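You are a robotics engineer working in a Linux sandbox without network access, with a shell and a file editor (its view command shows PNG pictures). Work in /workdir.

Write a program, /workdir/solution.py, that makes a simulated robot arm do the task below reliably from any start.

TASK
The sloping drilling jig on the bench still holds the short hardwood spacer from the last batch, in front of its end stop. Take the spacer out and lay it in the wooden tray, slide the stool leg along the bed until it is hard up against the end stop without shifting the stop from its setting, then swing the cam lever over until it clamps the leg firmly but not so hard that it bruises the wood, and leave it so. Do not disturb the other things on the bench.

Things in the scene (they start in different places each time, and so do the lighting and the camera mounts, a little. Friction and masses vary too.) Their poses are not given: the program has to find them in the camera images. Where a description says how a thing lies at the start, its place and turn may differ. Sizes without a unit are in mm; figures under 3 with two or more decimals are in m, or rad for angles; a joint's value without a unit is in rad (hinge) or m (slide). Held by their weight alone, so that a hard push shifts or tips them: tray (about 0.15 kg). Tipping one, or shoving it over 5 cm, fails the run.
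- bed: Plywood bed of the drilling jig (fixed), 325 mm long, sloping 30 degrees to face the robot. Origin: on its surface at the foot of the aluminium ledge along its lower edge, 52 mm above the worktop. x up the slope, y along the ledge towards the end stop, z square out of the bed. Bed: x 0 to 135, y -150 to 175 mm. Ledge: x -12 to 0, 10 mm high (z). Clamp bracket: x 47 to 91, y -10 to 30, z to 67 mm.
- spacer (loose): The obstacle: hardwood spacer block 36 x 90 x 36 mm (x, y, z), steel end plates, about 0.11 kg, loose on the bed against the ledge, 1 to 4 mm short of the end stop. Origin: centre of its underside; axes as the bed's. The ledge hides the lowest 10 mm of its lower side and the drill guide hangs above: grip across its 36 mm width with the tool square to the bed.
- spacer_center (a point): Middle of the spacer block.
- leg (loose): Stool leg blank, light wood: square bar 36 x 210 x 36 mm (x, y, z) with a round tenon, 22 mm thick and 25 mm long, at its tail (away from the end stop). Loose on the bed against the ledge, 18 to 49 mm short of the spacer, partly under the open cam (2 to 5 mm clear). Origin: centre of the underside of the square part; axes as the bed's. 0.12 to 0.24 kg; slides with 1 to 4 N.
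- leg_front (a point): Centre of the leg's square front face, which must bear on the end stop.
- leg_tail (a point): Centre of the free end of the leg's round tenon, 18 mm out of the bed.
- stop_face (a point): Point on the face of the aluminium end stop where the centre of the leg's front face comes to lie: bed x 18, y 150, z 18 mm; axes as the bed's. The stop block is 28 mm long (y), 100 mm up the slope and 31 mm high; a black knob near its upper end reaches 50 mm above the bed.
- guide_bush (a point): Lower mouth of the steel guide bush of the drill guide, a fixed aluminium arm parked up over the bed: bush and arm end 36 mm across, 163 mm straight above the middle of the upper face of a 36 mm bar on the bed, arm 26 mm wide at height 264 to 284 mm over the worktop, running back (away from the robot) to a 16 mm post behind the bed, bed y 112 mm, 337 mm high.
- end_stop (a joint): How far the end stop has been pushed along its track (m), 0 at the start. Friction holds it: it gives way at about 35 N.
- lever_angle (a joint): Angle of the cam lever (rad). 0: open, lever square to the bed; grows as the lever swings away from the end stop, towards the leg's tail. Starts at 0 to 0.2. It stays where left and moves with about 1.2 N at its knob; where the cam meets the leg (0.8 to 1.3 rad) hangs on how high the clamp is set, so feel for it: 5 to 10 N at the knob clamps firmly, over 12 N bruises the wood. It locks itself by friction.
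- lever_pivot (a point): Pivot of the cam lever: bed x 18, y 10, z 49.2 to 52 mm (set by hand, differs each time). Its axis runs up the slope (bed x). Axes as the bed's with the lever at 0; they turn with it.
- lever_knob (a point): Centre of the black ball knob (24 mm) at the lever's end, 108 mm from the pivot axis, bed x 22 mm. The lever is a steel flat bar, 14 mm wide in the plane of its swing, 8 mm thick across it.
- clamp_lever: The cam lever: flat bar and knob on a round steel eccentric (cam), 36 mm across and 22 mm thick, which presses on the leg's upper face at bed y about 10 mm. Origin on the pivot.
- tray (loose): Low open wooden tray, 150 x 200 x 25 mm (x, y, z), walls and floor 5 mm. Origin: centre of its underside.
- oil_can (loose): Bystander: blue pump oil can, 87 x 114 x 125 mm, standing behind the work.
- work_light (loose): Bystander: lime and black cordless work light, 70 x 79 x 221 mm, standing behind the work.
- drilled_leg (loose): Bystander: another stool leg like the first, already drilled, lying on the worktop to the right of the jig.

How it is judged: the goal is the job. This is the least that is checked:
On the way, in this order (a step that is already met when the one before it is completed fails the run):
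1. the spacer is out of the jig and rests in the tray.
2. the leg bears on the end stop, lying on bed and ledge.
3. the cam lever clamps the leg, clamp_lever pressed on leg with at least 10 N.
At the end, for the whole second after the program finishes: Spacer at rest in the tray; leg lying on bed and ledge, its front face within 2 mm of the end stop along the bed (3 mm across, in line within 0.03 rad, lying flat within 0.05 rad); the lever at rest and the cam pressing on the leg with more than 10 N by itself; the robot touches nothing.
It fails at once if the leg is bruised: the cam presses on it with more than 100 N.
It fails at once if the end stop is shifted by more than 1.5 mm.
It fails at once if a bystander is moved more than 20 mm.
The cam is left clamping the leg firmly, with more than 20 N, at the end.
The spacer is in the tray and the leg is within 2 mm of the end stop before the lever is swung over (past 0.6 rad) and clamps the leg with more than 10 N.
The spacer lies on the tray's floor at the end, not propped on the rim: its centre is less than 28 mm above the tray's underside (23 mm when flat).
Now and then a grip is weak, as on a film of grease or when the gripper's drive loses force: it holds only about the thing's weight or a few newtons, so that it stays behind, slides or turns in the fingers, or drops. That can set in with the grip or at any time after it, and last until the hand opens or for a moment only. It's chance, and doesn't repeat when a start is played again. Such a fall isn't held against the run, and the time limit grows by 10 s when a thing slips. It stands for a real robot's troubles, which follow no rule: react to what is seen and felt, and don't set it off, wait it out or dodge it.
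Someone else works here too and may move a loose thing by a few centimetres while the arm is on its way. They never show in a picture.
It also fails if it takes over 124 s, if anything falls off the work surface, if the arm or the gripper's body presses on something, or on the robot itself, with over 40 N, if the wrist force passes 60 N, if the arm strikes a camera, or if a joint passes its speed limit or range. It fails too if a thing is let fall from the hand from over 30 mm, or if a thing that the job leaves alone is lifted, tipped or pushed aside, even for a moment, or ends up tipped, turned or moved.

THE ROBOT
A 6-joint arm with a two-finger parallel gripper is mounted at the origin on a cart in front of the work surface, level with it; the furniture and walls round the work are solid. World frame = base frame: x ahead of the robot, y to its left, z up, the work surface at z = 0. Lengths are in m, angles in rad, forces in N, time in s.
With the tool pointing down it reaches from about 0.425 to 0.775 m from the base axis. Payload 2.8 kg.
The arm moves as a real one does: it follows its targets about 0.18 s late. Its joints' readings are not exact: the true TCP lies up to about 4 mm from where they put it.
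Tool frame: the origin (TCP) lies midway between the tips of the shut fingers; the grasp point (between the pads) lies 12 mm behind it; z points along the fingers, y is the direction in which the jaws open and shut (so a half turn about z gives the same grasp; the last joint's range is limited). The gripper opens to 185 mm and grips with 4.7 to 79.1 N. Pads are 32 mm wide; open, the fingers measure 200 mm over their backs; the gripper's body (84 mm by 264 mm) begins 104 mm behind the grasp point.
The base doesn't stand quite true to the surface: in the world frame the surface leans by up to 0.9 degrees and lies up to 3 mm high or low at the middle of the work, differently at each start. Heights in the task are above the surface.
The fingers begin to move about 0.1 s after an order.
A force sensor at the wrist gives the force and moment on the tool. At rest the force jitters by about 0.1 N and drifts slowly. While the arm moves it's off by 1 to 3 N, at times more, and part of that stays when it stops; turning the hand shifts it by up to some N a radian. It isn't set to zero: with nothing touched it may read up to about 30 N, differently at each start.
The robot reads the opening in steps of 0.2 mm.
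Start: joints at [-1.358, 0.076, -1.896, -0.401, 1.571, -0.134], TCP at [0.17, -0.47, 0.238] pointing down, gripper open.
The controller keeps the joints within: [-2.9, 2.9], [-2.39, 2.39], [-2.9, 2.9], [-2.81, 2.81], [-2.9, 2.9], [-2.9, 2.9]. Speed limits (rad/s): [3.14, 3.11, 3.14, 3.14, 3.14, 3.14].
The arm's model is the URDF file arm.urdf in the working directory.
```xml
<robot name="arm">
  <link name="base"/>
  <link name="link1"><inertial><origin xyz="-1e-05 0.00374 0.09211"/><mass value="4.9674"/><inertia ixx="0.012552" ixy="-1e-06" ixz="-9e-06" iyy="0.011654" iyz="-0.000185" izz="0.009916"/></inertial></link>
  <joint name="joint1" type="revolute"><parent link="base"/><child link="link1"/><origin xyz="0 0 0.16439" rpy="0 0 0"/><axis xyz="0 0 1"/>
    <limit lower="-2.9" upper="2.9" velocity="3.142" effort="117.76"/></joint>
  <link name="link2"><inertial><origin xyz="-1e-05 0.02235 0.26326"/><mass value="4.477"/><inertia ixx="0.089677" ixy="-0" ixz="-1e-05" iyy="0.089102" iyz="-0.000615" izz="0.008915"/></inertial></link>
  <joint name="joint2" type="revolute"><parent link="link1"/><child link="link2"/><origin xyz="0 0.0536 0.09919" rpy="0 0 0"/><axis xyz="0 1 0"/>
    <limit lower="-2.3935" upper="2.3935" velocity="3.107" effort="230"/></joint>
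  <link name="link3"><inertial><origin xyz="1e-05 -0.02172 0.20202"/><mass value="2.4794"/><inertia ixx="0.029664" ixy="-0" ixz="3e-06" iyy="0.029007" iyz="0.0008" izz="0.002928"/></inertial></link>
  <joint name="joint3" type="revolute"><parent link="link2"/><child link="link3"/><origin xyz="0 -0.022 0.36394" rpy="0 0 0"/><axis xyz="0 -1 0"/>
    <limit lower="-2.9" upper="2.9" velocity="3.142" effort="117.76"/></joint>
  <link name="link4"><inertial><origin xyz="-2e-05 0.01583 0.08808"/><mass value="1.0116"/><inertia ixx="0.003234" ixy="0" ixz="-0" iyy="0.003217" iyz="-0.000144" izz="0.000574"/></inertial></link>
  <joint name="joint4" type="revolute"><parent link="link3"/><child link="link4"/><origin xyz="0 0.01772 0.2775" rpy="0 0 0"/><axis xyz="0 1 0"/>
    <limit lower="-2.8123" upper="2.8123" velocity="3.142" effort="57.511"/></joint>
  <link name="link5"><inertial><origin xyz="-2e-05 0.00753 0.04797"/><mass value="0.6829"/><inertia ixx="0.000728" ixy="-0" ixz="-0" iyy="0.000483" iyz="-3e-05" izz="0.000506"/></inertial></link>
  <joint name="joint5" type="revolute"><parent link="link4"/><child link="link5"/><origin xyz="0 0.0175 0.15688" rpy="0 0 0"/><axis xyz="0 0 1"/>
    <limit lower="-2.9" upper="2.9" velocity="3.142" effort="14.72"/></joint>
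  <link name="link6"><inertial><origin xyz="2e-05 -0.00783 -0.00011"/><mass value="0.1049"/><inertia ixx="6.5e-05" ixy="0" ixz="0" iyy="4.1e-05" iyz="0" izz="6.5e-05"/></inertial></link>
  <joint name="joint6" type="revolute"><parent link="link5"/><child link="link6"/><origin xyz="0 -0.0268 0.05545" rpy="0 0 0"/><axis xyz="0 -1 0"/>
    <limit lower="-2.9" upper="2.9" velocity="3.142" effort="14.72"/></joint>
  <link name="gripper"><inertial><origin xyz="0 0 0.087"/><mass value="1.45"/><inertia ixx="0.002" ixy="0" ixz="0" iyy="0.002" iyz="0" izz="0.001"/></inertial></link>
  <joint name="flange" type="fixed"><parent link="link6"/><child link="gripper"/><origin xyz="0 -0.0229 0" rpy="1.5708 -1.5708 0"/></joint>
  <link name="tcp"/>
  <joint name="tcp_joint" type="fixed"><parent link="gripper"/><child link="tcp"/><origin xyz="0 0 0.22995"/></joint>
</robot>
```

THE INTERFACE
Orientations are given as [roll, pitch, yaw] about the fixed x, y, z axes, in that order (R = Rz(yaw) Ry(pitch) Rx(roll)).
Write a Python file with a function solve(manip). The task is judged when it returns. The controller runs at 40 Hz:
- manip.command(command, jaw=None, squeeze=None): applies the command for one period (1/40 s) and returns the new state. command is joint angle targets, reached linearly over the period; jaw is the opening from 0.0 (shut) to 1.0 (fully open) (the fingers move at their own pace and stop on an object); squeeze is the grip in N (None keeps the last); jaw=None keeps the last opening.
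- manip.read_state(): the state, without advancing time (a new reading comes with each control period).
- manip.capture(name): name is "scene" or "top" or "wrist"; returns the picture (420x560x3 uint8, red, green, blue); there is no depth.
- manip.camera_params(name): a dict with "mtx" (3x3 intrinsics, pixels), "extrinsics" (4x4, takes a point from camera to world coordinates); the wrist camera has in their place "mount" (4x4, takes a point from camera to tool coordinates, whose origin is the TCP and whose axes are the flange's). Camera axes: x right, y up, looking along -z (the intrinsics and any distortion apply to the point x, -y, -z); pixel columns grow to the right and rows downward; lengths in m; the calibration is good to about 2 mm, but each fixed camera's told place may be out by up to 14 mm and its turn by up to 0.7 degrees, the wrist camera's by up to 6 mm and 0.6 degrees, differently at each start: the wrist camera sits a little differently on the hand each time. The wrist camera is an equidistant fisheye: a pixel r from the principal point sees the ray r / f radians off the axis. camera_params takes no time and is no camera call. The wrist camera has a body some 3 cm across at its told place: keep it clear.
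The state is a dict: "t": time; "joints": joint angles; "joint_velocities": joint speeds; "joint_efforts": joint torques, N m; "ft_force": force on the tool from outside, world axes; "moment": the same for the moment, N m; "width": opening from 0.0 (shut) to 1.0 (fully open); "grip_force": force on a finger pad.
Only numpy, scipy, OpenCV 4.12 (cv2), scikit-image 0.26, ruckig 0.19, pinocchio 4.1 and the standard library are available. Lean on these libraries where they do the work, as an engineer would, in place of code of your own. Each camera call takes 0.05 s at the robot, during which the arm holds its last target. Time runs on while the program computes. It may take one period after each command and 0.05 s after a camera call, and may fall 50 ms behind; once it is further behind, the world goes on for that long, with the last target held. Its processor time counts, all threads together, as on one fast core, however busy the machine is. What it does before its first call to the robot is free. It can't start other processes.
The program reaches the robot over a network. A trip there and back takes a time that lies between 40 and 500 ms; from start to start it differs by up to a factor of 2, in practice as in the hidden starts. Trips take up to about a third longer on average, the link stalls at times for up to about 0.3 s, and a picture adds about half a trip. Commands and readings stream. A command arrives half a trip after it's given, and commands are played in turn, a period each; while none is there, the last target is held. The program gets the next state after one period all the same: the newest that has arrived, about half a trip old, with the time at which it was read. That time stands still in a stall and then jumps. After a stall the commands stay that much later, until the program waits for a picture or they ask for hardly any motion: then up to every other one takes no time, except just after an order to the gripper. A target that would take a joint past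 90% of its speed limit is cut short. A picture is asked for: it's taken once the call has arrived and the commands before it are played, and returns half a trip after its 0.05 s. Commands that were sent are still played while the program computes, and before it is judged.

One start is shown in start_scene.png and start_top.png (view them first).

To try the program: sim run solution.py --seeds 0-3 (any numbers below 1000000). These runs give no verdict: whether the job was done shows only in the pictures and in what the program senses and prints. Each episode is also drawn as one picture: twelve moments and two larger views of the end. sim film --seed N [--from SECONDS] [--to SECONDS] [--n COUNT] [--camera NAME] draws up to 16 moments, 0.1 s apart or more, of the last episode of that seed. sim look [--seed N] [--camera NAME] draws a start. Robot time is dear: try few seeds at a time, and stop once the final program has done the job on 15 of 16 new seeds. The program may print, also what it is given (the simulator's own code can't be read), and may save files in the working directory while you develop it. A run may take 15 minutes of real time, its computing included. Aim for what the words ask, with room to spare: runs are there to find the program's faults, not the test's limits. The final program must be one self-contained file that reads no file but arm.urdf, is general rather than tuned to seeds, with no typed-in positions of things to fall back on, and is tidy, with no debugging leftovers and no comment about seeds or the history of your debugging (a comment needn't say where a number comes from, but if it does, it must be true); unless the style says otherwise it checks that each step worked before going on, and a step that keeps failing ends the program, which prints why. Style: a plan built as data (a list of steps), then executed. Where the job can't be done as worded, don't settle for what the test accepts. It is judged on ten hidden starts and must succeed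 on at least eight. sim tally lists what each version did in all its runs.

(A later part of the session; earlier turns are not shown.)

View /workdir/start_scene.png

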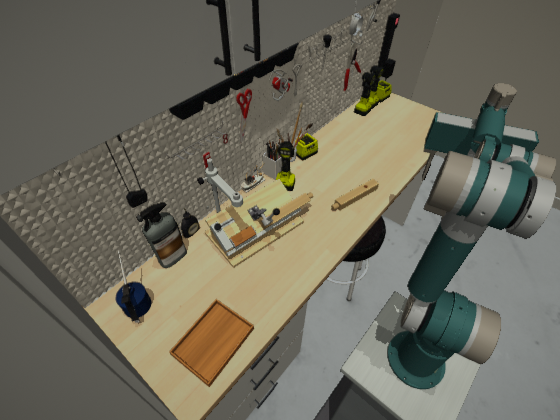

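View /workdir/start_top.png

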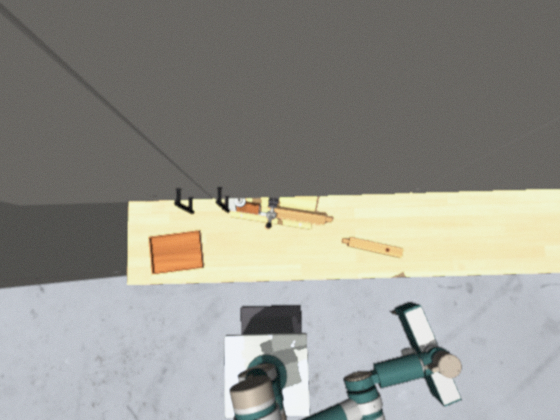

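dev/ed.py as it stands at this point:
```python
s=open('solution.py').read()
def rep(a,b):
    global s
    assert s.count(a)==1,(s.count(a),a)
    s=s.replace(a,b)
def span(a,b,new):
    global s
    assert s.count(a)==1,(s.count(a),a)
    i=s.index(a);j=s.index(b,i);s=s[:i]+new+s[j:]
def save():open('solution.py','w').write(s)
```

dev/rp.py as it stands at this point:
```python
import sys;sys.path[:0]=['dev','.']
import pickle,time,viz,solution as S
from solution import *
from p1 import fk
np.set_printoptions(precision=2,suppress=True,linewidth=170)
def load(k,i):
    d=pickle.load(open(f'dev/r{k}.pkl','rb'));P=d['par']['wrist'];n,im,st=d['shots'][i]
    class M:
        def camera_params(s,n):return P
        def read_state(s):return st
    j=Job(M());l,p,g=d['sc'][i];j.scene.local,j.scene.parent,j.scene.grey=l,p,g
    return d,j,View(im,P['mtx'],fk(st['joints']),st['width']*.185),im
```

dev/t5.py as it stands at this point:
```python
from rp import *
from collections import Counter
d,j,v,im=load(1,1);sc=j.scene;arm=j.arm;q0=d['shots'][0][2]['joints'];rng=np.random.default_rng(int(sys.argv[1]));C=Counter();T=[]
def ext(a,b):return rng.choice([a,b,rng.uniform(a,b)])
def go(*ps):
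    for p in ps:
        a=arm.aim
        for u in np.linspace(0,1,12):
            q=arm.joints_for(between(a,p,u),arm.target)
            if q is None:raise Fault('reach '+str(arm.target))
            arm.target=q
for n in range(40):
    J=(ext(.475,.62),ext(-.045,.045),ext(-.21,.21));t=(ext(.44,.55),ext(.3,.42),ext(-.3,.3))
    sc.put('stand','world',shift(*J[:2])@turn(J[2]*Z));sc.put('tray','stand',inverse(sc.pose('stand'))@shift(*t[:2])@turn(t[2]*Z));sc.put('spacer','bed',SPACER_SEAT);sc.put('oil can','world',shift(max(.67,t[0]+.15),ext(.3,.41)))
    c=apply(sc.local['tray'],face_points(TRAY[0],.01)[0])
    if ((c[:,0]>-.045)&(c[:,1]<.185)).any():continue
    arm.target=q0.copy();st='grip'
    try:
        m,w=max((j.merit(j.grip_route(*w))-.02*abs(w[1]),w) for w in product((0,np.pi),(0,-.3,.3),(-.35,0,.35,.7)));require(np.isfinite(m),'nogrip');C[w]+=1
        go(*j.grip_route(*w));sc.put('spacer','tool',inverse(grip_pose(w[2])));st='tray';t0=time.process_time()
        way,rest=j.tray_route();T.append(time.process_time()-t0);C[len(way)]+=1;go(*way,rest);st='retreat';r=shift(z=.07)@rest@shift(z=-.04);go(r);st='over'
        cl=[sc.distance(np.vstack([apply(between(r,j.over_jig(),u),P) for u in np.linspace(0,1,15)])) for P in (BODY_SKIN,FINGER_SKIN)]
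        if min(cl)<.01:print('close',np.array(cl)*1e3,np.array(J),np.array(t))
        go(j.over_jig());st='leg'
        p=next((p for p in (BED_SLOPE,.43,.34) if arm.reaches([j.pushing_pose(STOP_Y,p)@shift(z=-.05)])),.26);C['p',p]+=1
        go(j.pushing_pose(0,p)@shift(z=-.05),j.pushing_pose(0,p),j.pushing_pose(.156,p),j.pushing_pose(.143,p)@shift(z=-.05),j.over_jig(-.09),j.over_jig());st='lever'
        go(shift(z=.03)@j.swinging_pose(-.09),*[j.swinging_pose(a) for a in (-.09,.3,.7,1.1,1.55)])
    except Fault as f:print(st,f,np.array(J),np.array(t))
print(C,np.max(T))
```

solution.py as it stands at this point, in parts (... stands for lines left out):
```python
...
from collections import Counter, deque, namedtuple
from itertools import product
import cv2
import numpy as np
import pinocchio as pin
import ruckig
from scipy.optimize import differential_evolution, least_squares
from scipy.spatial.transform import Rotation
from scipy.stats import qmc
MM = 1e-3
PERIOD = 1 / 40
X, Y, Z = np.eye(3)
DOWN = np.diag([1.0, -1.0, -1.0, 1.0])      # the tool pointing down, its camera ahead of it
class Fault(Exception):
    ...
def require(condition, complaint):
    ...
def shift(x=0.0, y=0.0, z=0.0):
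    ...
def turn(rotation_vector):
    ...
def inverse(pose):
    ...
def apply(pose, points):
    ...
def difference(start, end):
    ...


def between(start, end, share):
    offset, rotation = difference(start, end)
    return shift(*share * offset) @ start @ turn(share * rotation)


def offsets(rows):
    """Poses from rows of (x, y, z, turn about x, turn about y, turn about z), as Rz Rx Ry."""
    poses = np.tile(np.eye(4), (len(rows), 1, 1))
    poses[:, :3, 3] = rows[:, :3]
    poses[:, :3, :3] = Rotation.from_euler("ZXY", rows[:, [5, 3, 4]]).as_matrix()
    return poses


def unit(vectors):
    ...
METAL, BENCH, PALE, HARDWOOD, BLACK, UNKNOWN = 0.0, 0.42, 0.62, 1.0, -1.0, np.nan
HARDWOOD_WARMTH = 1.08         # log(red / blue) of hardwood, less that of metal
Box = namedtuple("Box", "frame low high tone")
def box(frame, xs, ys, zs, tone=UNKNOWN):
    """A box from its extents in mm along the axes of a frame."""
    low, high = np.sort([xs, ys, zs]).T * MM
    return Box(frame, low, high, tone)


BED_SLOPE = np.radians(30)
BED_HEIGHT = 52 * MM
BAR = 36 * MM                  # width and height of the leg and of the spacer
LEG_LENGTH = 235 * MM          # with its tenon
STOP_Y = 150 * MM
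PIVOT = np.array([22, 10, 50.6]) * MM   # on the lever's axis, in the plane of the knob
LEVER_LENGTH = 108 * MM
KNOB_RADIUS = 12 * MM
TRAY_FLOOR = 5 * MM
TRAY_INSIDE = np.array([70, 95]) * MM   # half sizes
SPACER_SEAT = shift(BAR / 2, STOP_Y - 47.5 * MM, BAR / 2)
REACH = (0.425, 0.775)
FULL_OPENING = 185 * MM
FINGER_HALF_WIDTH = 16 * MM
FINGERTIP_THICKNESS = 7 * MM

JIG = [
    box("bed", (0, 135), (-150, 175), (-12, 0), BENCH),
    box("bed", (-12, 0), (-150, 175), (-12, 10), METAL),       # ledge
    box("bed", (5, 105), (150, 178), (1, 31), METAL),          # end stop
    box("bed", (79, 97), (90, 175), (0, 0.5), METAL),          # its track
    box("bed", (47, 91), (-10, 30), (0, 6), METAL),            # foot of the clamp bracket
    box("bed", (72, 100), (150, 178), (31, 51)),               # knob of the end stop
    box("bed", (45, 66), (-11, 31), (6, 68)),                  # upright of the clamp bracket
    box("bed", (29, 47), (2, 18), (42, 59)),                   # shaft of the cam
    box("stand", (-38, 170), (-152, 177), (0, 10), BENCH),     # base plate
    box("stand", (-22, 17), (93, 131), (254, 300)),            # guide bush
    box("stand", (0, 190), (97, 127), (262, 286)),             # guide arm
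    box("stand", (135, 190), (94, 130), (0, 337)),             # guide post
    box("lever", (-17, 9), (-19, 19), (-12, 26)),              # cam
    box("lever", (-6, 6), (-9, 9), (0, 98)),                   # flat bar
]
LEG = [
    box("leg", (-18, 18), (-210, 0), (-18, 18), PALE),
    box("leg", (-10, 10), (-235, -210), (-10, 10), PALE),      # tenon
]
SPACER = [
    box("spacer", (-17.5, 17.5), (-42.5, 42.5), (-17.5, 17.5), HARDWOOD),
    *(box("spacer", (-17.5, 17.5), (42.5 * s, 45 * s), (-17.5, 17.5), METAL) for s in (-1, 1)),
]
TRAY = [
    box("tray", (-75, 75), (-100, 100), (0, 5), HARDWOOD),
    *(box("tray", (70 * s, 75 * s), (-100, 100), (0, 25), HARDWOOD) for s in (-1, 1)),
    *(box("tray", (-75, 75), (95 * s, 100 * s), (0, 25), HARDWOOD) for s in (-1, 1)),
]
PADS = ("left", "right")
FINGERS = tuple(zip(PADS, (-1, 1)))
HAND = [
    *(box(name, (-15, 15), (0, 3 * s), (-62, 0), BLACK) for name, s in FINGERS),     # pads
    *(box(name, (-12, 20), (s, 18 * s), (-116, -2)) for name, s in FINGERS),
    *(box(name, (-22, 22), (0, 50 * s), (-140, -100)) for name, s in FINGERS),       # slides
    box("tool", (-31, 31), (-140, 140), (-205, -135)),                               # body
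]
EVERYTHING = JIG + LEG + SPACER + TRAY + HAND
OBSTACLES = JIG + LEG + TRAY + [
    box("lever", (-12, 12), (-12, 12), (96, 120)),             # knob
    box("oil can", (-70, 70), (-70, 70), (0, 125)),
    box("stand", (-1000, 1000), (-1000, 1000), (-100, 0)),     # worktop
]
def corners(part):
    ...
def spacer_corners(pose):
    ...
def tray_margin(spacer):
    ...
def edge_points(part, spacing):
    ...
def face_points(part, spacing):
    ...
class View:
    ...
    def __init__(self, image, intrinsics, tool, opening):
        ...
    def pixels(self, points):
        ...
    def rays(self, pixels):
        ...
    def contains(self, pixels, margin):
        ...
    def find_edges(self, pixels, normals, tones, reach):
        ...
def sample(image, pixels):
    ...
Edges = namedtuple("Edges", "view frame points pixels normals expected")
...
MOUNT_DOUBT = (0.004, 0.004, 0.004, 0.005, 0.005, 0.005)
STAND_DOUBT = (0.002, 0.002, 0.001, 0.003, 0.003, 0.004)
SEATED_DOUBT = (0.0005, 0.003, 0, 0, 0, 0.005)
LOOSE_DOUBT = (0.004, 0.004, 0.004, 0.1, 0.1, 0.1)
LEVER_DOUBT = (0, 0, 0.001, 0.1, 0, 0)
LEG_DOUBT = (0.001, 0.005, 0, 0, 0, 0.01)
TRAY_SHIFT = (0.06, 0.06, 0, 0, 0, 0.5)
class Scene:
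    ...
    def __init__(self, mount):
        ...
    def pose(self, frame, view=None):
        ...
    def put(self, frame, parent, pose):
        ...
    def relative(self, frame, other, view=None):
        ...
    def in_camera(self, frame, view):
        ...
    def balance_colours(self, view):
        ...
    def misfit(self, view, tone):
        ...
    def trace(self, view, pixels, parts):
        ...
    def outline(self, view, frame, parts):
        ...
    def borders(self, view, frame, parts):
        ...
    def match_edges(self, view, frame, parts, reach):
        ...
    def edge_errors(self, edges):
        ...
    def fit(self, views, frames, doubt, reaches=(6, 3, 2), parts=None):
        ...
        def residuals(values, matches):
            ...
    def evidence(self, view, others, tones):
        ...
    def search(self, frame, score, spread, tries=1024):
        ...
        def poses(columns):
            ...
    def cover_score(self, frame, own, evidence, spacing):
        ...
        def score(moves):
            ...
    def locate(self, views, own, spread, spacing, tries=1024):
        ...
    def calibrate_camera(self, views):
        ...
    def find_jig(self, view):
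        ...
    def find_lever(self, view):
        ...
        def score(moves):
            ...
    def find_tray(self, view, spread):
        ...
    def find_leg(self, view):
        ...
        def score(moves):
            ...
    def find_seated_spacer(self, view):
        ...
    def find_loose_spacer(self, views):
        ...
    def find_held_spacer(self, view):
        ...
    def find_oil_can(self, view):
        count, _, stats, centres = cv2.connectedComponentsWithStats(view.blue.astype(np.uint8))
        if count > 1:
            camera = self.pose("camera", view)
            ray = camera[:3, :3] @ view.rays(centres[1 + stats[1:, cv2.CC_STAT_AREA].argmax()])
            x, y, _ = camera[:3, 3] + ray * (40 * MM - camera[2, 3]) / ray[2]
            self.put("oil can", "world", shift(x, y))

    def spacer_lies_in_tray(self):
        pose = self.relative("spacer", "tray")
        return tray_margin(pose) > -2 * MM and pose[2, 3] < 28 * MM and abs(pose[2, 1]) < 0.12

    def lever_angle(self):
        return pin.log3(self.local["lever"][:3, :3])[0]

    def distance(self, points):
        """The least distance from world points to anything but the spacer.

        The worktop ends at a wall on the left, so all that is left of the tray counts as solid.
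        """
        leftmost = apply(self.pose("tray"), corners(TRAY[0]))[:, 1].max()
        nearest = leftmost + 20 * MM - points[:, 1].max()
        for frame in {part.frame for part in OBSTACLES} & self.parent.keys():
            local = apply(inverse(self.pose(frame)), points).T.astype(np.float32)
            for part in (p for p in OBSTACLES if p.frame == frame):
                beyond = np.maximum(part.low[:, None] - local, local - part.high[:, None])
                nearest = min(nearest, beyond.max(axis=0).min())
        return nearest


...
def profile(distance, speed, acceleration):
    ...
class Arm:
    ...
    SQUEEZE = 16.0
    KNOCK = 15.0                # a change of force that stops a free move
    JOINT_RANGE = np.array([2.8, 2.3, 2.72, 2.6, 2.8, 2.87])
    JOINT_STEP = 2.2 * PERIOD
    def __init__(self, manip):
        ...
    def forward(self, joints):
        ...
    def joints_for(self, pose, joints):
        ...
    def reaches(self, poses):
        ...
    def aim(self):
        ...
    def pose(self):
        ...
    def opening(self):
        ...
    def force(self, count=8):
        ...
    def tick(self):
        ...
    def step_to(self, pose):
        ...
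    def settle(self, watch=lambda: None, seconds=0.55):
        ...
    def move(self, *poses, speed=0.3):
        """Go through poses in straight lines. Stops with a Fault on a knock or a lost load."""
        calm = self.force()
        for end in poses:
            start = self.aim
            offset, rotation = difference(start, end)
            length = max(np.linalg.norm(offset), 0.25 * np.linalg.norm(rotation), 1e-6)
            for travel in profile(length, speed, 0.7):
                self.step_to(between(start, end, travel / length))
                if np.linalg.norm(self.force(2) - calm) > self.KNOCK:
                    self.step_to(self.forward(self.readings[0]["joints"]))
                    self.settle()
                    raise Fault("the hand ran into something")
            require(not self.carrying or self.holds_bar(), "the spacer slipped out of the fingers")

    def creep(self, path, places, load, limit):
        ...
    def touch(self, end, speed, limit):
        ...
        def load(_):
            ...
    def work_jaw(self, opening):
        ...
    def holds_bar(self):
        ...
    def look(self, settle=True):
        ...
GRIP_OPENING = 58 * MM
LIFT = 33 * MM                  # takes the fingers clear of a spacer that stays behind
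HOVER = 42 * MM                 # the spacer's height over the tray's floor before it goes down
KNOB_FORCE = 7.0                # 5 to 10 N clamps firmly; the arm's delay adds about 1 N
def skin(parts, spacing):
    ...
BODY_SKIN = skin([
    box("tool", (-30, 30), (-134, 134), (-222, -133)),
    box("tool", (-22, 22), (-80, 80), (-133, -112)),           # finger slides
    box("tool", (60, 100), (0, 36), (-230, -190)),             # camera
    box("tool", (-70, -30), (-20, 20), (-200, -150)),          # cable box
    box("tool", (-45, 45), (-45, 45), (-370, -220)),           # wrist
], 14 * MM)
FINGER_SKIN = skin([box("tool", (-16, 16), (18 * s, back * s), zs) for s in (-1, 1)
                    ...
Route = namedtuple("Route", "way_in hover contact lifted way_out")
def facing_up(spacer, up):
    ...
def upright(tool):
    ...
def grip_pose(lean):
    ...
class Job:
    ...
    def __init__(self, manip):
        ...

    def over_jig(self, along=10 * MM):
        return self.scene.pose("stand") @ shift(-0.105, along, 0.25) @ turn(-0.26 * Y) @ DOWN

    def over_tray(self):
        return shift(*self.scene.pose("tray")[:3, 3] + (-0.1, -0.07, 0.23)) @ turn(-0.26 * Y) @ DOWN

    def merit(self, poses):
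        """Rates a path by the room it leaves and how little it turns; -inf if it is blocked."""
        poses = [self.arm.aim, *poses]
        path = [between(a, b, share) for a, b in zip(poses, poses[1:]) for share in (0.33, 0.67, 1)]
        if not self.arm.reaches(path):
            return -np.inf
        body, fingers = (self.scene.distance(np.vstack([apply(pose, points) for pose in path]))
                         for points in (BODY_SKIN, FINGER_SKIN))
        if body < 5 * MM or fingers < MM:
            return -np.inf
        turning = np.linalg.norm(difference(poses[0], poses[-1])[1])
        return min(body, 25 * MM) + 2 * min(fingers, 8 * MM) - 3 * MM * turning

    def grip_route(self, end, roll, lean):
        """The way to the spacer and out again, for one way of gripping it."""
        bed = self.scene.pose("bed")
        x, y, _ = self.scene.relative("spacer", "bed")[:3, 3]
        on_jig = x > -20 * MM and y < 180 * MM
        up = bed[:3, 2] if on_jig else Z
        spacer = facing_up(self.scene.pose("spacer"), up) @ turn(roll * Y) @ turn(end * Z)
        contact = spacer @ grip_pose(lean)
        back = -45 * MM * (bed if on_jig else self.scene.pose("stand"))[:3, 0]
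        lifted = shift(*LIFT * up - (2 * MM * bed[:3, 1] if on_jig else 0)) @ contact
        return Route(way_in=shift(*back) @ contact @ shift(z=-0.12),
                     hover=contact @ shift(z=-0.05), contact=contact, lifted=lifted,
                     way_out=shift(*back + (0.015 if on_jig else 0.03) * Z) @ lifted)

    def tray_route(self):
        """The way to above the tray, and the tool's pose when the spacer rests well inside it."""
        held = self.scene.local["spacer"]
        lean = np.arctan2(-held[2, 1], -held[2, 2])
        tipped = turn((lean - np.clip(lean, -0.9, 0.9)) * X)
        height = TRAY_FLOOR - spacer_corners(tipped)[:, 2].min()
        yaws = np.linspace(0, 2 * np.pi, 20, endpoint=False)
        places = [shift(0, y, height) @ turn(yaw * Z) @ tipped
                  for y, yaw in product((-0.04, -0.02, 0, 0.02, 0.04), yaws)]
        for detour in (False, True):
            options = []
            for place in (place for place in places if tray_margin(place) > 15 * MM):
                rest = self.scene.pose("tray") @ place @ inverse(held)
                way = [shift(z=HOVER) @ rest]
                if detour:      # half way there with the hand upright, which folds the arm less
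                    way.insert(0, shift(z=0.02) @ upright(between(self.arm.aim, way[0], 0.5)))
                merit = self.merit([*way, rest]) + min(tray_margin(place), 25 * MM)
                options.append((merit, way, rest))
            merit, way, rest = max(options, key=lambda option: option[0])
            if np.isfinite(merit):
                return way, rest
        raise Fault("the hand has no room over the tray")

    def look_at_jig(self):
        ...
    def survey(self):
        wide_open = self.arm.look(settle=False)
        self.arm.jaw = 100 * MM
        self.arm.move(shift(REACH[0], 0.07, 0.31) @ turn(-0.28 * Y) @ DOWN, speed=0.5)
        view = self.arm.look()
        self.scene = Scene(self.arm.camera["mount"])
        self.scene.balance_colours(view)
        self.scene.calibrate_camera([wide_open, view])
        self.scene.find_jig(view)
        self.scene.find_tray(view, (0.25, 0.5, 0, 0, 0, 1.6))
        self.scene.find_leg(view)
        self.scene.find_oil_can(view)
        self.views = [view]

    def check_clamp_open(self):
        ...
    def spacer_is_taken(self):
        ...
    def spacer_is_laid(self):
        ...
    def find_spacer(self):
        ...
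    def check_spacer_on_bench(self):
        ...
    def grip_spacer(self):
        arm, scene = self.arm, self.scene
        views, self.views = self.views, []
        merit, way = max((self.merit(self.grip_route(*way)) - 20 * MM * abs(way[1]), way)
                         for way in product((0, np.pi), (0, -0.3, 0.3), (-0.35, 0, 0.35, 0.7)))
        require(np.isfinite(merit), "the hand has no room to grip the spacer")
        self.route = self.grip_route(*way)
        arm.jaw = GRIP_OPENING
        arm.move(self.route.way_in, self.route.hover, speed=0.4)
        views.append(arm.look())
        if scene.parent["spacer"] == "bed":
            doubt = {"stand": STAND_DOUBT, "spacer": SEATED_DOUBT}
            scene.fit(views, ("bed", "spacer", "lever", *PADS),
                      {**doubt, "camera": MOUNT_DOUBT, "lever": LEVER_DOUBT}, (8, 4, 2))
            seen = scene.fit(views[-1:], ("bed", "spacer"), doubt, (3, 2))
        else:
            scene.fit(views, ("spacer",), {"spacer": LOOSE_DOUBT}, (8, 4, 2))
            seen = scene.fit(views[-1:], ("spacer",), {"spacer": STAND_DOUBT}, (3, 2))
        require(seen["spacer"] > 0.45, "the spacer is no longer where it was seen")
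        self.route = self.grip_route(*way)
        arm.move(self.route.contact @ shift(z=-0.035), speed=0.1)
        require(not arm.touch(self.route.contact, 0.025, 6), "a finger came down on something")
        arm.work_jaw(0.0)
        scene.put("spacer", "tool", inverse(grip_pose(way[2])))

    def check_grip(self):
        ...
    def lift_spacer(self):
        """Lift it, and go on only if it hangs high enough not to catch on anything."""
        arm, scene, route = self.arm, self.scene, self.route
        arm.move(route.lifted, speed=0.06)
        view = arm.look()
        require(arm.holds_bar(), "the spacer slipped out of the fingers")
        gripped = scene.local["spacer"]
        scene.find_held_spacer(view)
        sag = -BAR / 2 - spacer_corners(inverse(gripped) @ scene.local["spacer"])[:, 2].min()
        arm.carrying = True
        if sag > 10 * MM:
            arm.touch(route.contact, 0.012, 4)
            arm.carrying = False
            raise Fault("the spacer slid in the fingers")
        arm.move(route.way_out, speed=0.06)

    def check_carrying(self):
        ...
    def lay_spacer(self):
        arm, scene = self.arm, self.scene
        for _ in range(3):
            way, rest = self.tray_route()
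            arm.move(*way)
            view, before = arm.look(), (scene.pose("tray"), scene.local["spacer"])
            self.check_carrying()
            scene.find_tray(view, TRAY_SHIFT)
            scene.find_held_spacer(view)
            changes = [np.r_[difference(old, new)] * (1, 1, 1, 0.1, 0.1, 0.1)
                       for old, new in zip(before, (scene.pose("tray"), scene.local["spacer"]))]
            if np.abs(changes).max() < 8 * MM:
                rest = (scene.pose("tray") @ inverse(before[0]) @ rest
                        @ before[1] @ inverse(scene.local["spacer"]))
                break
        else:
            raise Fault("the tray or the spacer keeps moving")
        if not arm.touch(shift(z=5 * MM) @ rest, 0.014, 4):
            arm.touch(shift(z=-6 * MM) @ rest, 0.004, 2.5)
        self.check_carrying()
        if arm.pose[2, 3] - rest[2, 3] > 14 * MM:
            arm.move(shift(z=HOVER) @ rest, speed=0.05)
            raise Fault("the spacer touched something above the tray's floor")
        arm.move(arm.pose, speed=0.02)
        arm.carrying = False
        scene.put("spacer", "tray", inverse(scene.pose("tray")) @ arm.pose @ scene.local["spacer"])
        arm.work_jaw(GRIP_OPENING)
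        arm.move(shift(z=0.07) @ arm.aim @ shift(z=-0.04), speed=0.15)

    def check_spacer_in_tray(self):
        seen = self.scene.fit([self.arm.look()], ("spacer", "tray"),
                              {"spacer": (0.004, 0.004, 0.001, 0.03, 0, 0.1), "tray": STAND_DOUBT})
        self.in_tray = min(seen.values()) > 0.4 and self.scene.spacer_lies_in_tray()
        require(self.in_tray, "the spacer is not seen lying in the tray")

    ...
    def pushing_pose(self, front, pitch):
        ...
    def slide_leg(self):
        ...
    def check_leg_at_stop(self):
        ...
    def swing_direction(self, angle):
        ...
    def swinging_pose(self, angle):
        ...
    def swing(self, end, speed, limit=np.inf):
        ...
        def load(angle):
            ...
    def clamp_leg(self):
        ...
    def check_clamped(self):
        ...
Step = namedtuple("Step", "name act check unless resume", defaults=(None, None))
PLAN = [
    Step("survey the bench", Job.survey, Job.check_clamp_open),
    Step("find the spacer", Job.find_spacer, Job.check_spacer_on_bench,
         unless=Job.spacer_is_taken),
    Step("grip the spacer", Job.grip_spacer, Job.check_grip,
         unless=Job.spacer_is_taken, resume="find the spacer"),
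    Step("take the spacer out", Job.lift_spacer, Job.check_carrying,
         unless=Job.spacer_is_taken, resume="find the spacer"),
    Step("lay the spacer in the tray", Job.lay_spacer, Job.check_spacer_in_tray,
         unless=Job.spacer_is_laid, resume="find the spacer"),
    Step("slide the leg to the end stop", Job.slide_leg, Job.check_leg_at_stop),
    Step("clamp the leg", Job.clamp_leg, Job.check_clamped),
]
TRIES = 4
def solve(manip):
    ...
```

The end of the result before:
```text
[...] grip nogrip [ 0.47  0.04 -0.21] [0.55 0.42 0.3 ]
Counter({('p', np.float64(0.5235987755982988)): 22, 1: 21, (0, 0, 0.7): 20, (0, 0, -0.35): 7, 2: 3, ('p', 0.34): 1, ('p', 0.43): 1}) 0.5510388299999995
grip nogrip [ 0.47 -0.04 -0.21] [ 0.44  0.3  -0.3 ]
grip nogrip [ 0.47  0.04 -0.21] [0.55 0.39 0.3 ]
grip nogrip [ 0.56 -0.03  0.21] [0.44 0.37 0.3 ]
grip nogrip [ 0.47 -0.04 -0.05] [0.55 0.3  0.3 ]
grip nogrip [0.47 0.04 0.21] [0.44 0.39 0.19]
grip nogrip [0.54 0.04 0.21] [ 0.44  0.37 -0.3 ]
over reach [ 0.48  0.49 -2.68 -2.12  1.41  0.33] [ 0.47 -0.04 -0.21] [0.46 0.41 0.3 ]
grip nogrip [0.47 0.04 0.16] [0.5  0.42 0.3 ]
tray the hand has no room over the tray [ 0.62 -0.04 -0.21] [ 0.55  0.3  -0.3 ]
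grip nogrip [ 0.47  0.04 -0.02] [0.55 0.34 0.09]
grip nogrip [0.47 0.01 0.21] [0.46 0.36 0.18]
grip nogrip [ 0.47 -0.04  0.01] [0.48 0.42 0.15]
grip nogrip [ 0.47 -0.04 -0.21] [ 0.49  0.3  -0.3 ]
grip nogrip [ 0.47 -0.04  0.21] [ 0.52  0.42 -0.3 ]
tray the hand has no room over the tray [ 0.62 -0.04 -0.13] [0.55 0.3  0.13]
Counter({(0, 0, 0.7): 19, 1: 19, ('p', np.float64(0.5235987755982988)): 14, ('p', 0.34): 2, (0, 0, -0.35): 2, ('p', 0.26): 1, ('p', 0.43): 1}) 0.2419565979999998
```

```bash
cd /workdir; python - <<'E'
import sys;sys.path[:0]=['dev']
from ed import *
rep('''        return Route(way_in=shift(*back) @ contact @ shift(z=-0.12),
''','''        aside = spacer @ shift(0, 0.11 * np.sin(lean), 0.11) @ grip_pose(lean)
        return Route(way_in=between(aside, upright(aside), 0.5),
''')
save()
E
cat > dev/t6.py <<'E'
from rp import *
d,j,v,im=load(1,1);sc=j.scene;arm=j.arm;q0=d['shots'][0][2]['joints'];arm.JOINT_RANGE=np.ones(6)*9
q0=arm.joints_for(shift(REACH[0], 0.07, 0.31) @ turn(-0.28 * Y) @ DOWN,q0)
for J in product((.475,.52,.62),(-.045,.045),(-.21,.21)):
    sc.put('stand','world',shift(*J[:2])@turn(J[2]*Z));sc.put('tray','stand',inverse(sc.pose('stand'))@shift(.46,.32));sc.put('spacer','bed',SPACER_SEAT);sc.put('oil can','world',shift(.7,.35))
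    arm.target=q0.copy();P=[arm.aim,*j.grip_route(0,0,.7)];path=[between(a,b,u) for a,b in zip(P,P[1:]) for u in (.33,.67,1)];Q=[];q=q0
    for p in path:q=arm.joints_for(p,q);Q.append(q)
    Q=abs(np.array(Q));print(J,Q.max(0)[[2,3,5]],Q.argmax(0)[[2,3,5]],[round(sc.distance(apply(p,BODY_SKIN))*1e3) for p in path],min(round(sc.distance(apply(p,FINGER_SKIN))*1e3,1) for p in path))
E
python dev/t6.py
```

```text
(0.475, -0.045, -0.21) [2.39 1.28 2.51] [14  8  5] [72, 39, 40, 45, 51, 54, 43, 35, 29, 28, 24, 20, 20, 22, 23] 4.0
(0.475, -0.045, 0.21) [2.85 2.89 1.94] [14 14  4] [64, 38, 40, 45, 51, 54, 43, 35, 29, 28, 24, 20, 20, 22, 23] 4.0
(0.475, 0.045, -0.21) [2.32 0.88 2.72] [ 0  0 14] [68, 35, 22, -2, -22, -36, -25, -13, -1, -1, -2, -2, -5, -8, -10] -1.0
(0.475, 0.045, 0.21) [2.69 1.97 2.21] [14 14  5] [65, 35, 40, 45, 40, 23, 32, 35, 29, 28, 24, 20, 20, 22, 23] -7.7
(0.52, -0.045, -0.21) [2.33 1.23 2.45] [0 8 5] [80, 41, 40, 45, 51, 54, 43, 35, 29, 28, 24, 20, 20, 22, 23] 4.0
(0.52, -0.045, 0.21) [2.68 2.59 1.87] [14 14  4] [71, 46, 40, 45, 51, 54, 43, 35, 29, 28, 24, 20, 20, 22, 23] 4.0
(0.52, 0.045, -0.21) [2.29 0.89 2.66] [ 0  0 14] [77, 39, 22, -2, -22, -36, -25, -13, -1, -1, -2, -2, -5, -8, -10] 4.0
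(0.52, 0.045, 0.21) [2.56 1.95 2.11] [14 14  5] [69, 35, 40, 45, 40, 23, 32, 35, 29, 28, 24, 20, 20, 22, 23] 4.0
(0.62, -0.045, -0.21) [2.25 1.08 2.35] [0 8 5] [110, 48, 40, 45, 51, 40, 42, 35, 29, 28, 24, 20, 20, 22, 23] 4.0
(0.62, -0.045, 0.21) [2.33 2.2  1.79] [14 14  3] [86, 58, 40, 45, 51, 54, 43, 35, 29, 28, 24, 20, 20, 22, 23] 4.0
(0.62, 0.045, -0.21) [2.21 0.91 2.54] [0 0 5] [108, 43, 22, -2, -22, -36, -25, -13, -1, -1, -2, -2, -5, -8, -10] 4.0
(0.62, 0.045, 0.21) [2.3  1.82 1.97] [ 0 14  4] [86, 45, 40, 45, 40, 23, 32, 35, 29, 28, 24, 20, 20, 22, 23] 4.0
```

```bash
cd /workdir; python - <<'E'
import sys;sys.path[:0]=['dev']
from ed import *
rep('''        back = -45 * MM * (bed if on_jig else self.scene.pose("stand"))[:3, 0]
''','')
rep('way_out=shift(*back + (0.015 if on_jig else 0.03) * Z) @ lifted)','way_out=lifted @ shift(z=-0.045))')
rep('sag > 10 * MM','sag > 6 * MM')
rep('arm.move(route.way_out, speed=0.06)','arm.move(route.way_out, speed=0.08)')
span('    def distance(self','        for frame in {part','''    def distance(self, points):
        """The least distance from world points to anything but the spacer, or a little less."""
        nearest = np.inf
''')
rep('''    box("stand", (-1000, 1000), (-1000''','''    box("wall", (0, 1000), (0, 500), (0, 1000)),
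    box("stand", (-1000, 1000), (-1000''')
rep('''    def spacer_lies_in_tray''','''    def find_wall(self, view):
        """Find where, left of the tray, the bright worktop ends at a tall cupboard."""
        ys = np.arange(self.pose("tray")[1, 3] + 0.08, REACH[1], 2 * MM)
        grid = np.array([[(x, y, 0) for y in ys] for x in np.linspace(*REACH, 15)])
        pixels = view.pixels(apply(self.in_camera("world", view), grid))
        light = np.percentile(sample(view.brightness, pixels), 80, axis=0)
        self.put("wall", "world", shift(y=ys[np.argmax(light[:-8] - light[8:])]))

    def spacer_lies_in_tray''')
rep('''        self.scene.find_oil_can(view)
''','''        self.scene.find_oil_can(view)
        self.scene.find_wall(view)
''')
span('    def merit(','        if body < 5','''    def merit(self, poses, tips=FINGER_SKIN):
        """Rates a path by the room it leaves and how little it turns; -inf if it is blocked."""
        poses, path = [self.arm.aim, *poses], []
        for start, end in zip(poses, poses[1:]):
            count = 1 + int(path_length(start, end) / 0.06)
            path += [between(start, end, (k + 1) / count) for k in range(count)]
        if not self.arm.reaches(path):
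            return -np.inf
        body, fingers = (self.scene.distance(np.vstack([apply(pose, points) for pose in path]))
                         for points in (BODY_SKIN, tips))
''')
rep('''            offset, rotation = difference(start, end)
            length = max(np.linalg.norm(offset), 0.25 * np.linalg.norm(rotation), 1e-6)
''','''            length = path_length(start, end)
''')
rep('''def offsets(rows)''','''def path_length(start, end):
    """How far the tool or, in a turn, its wrist has to travel."""
    offset, rotation = difference(start, end)
    return max(np.linalg.norm(offset), 0.25 * np.linalg.norm(rotation), 1e-6)


def offsets(rows)''')
rep('''                merit = self.merit([*way, rest]) + min(tray_margin(place), 25 * MM)
                options.append((merit, way, rest))
''','''                merit = self.merit([*way, shift(z=8 * MM) @ rest], tips)
                options.append((merit + min(tray_margin(place), 25 * MM), way, rest))
''')
rep('''        for detour in (False, True):''','''        tips = np.vstack([FINGER_SKIN, apply(held, skin(SPACER, 12 * MM))])
        for detour in (False, True):''')
rep('''            if np.isfinite(merit):
                return way, rest
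''','''            if merit > (-np.inf if detour else 45 * MM):
                return way, rest
''')
rep('shift(z=0.02) @ upright','shift(z=0.03) @ upright')
rep('(-0.04, -0.02, 0, 0.02, 0.04)','(-0.04, 0, 0.04)')
rep('(-0.1, -0.07, 0.23)','(-0.11, -0.04, 0.22)')
rep('arm.move(shift(z=0.07) @ arm.aim @ shift(z=-0.04), speed=0.15)','arm.move(shift(z=0.04) @ arm.aim, speed=0.15)')
rep('''        seen = self.scene.fit([self.arm.look()], ("spacer", "tray"),
                              {"spacer": (0.004, 0.004, 0.001, 0.03, 0, 0.1), "tray": STAND_DOUBT})
        self.in_tray = min(seen.values()) > 0.4 and''','''        self.arm.move(self.over_tray(), speed=0.4)
        view = self.arm.look()
        self.scene.find_tray(view, TRAY_SHIFT)
        seen = self.scene.fit([view], ("spacer",), {"spacer": (0.004, 0.004, 0.001, 0.03, 0, 0.1)})
        self.in_tray = seen["spacer"] > 0.4 and''')
rep('- 20 * MM * abs(way[1])','- 50 * MM * abs(way[1])')
save()
t=open('dev/t5.py').read()
t=t.replace("r=shift(z=.07)@rest@shift(z=-.04)","r=shift(z=.04)@rest").replace("apply(between(r,j.over_jig(),u),P) for u","apply(between(a,b,u),P) for a,b in ((r,j.over_tray()),(j.over_tray(),j.over_jig())) for u").replace("go(j.over_jig());st","go(j.over_tray(),j.over_jig());st").replace("-.02*abs","-.05*abs").replace("for n in range(40)","sc.put('wall','world',shift(y=.53))\nfor n in range(50)")
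open('dev/t5.py','w').write(t)
from rp import *
for k in range(3):
    d,j,v,im=load(k,0);_,j,_,_=load(k,1);j.scene.put('tray','stand',np.eye(4));t=time.process_time();j.scene.find_tray(v,(.25,.5,0,0,0,1.6));j.scene.find_wall(v);print(j.scene.pose('wall')[1,3],j.scene.pose('tray')[:2],time.process_time()-t)
E
for i in 1 2 3; do OMP_NUM_THREADS=1 python dev/t5.py $i > dev/o$i.txt 2>&1 & done; wait; cat dev/o[123].txt
```

```text
0.5361243558202305 [[ 1.   -0.05 -0.    0.45]
 [ 0.05  1.    0.    0.39]] 0.23843961299999994
0.5268132454569816 [[ 0.99  0.12  0.01  0.46]
 [-0.12  0.99  0.    0.39]] 0.22501001899999995
0.5269425633259122 [[ 1.   -0.08  0.    0.49]
 [ 0.08  1.   -0.    0.36]] 0.24613218299999984
tray the hand has no room over the tray [ 0.62  0.04 -0.21] [ 0.5   0.33 -0.3 ]
grip nogrip [0.47 0.04 0.21] [0.44 0.42 0.3 ]
grip nogrip [ 0.47  0.04 -0.21] [ 0.53  0.36 -0.14]
grip nogrip [0.47 0.04 0.21] [ 0.55  0.42 -0.3 ]
grip nogrip [0.47 0.04 0.21] [ 0.55  0.39 -0.3 ]
grip nogrip [ 0.47  0.02 -0.06] [0.55 0.35 0.3 ]
grip nogrip [ 0.47  0.01 -0.06] [0.44 0.42 0.3 ]
grip nogrip [ 0.47 -0.01  0.04] [0.44 0.37 0.3 ]
grip nogrip [ 0.47 -0.03  0.21] [0.52 0.3  0.3 ]
grip nogrip [ 0.47  0.04 -0.21] [ 0.51  0.42 -0.29]
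grip nogrip [ 0.47  0.03 -0.21] [ 0.55  0.34 -0.3 ]
grip nogrip [ 0.47  0.04 -0.21] [ 0.47  0.42 -0.3 ]
close [ 9.11 33.5 ] [0.62 0.01 0.21] [ 0.44  0.42 -0.04]
grip nogrip [ 0.47 -0.04  0.21] [0.55 0.42 0.3 ]
tray the hand has no room over the tray [ 0.62  0.04 -0.21] [0.44 0.33 0.3 ]
grip nogrip [ 0.47 -0.04  0.06] [ 0.5   0.32 -0.3 ]
grip nogrip [ 0.47 -0.02  0.09] [0.52 0.42 0.18]
tray the hand has no room over the tray [ 0.62  0.04 -0.15] [ 0.53  0.35 -0.3 ]
grip nogrip [ 0.49 -0.04  0.21] [ 0.55  0.34 -0.3 ]
Counter({(0, 0, 0.7): 25, 1: 23, ('p', np.float64(0.5235987755982988)): 21, (0, 0, -0.35): 3, ('p', 0.34): 2, 2: 2, ('p', 0.43): 1, ('p', 0.26): 1}) 0.45471480599999925
grip nogrip [ 0.47 -0.04  0.21] [ 0.55  0.32 -0.3 ]
grip nogrip [ 0.47 -0.04  0.21] [0.44 0.42 0.3 ]
tray the hand has no room over the tray [ 0.62  0.04 -0.21] [ 0.46  0.42 -0.3 ]
grip nogrip [ 0.47 -0.04  0.03] [0.45 0.3  0.3 ]
tray the hand has no room over the tray [ 0.62  0.04 -0.16] [0.44 0.3  0.28]
tray the hand has no room over the tray [ 0.62 -0.02 -0.21] [ 0.44  0.42 -0.3 ]
tray the hand has no room over the tray [ 0.62  0.04 -0.21] [ 0.44  0.31 -0.3 ]
tray the hand has no room over the tray [ 0.62  0.04 -0.21] [ 0.55  0.3  -0.3 ]
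grip nogrip [ 0.49 -0.04  0.21] [0.44 0.42 0.3 ]
grip nogrip [ 0.47 -0.04  0.21] [0.55 0.31 0.3 ]
grip nogrip [ 0.47  0.04 -0.21] [0.55 0.42 0.3 ]
grip nogrip [ 0.47  0.01 -0.14] [0.52 0.4  0.3 ]
grip nogrip [0.47 0.   0.21] [ 0.55  0.39 -0.3 ]
grip nogrip [0.47 0.01 0.21] [ 0.46  0.36 -0.3 ]
Counter({(0, 0, 0.7): 31, 1: 30, ('p', np.float64(0.5235987755982988)): 27, (0, 0, -0.35): 5, ('p', 0.34): 3, 2: 1, ('p', 0.43): 1}) 0.4307753379999997
grip nogrip [ 0.47  0.04 -0.21] [0.55 0.39 0.3 ]
grip nogrip [ 0.47 -0.01 -0.21] [0.45 0.42 0.3 ]
grip nogrip [0.47 0.04 0.21] [0.44 0.39 0.19]
grip nogrip [0.47 0.04 0.16] [0.5  0.42 0.3 ]
grip nogrip [ 0.47  0.04 -0.02] [0.55 0.34 0.09]
grip nogrip [0.47 0.01 0.21] [0.46 0.36 0.18]
grip nogrip [ 0.47 -0.04  0.01] [0.48 0.42 0.15]
grip nogrip [ 0.47 -0.04  0.21] [ 0.52  0.42 -0.3 ]
grip nogrip [0.47 0.04 0.21] [0.44 0.42 0.3 ]
grip nogrip [ 0.47 -0.03 -0.07] [0.44 0.3  0.12]
grip nogrip [ 0.48 -0.04  0.21] [ 0.55  0.3  -0.09]
grip nogrip [ 0.47 -0.04  0.21] [0.51 0.41 0.3 ]
Counter({(0, 0, 0.7): 29, 1: 26, ('p', np.float64(0.5235987755982988)): 21, ('p', 0.34): 7, 2: 3, ('p', 0.43): 1}) 0.46386230599999934
```

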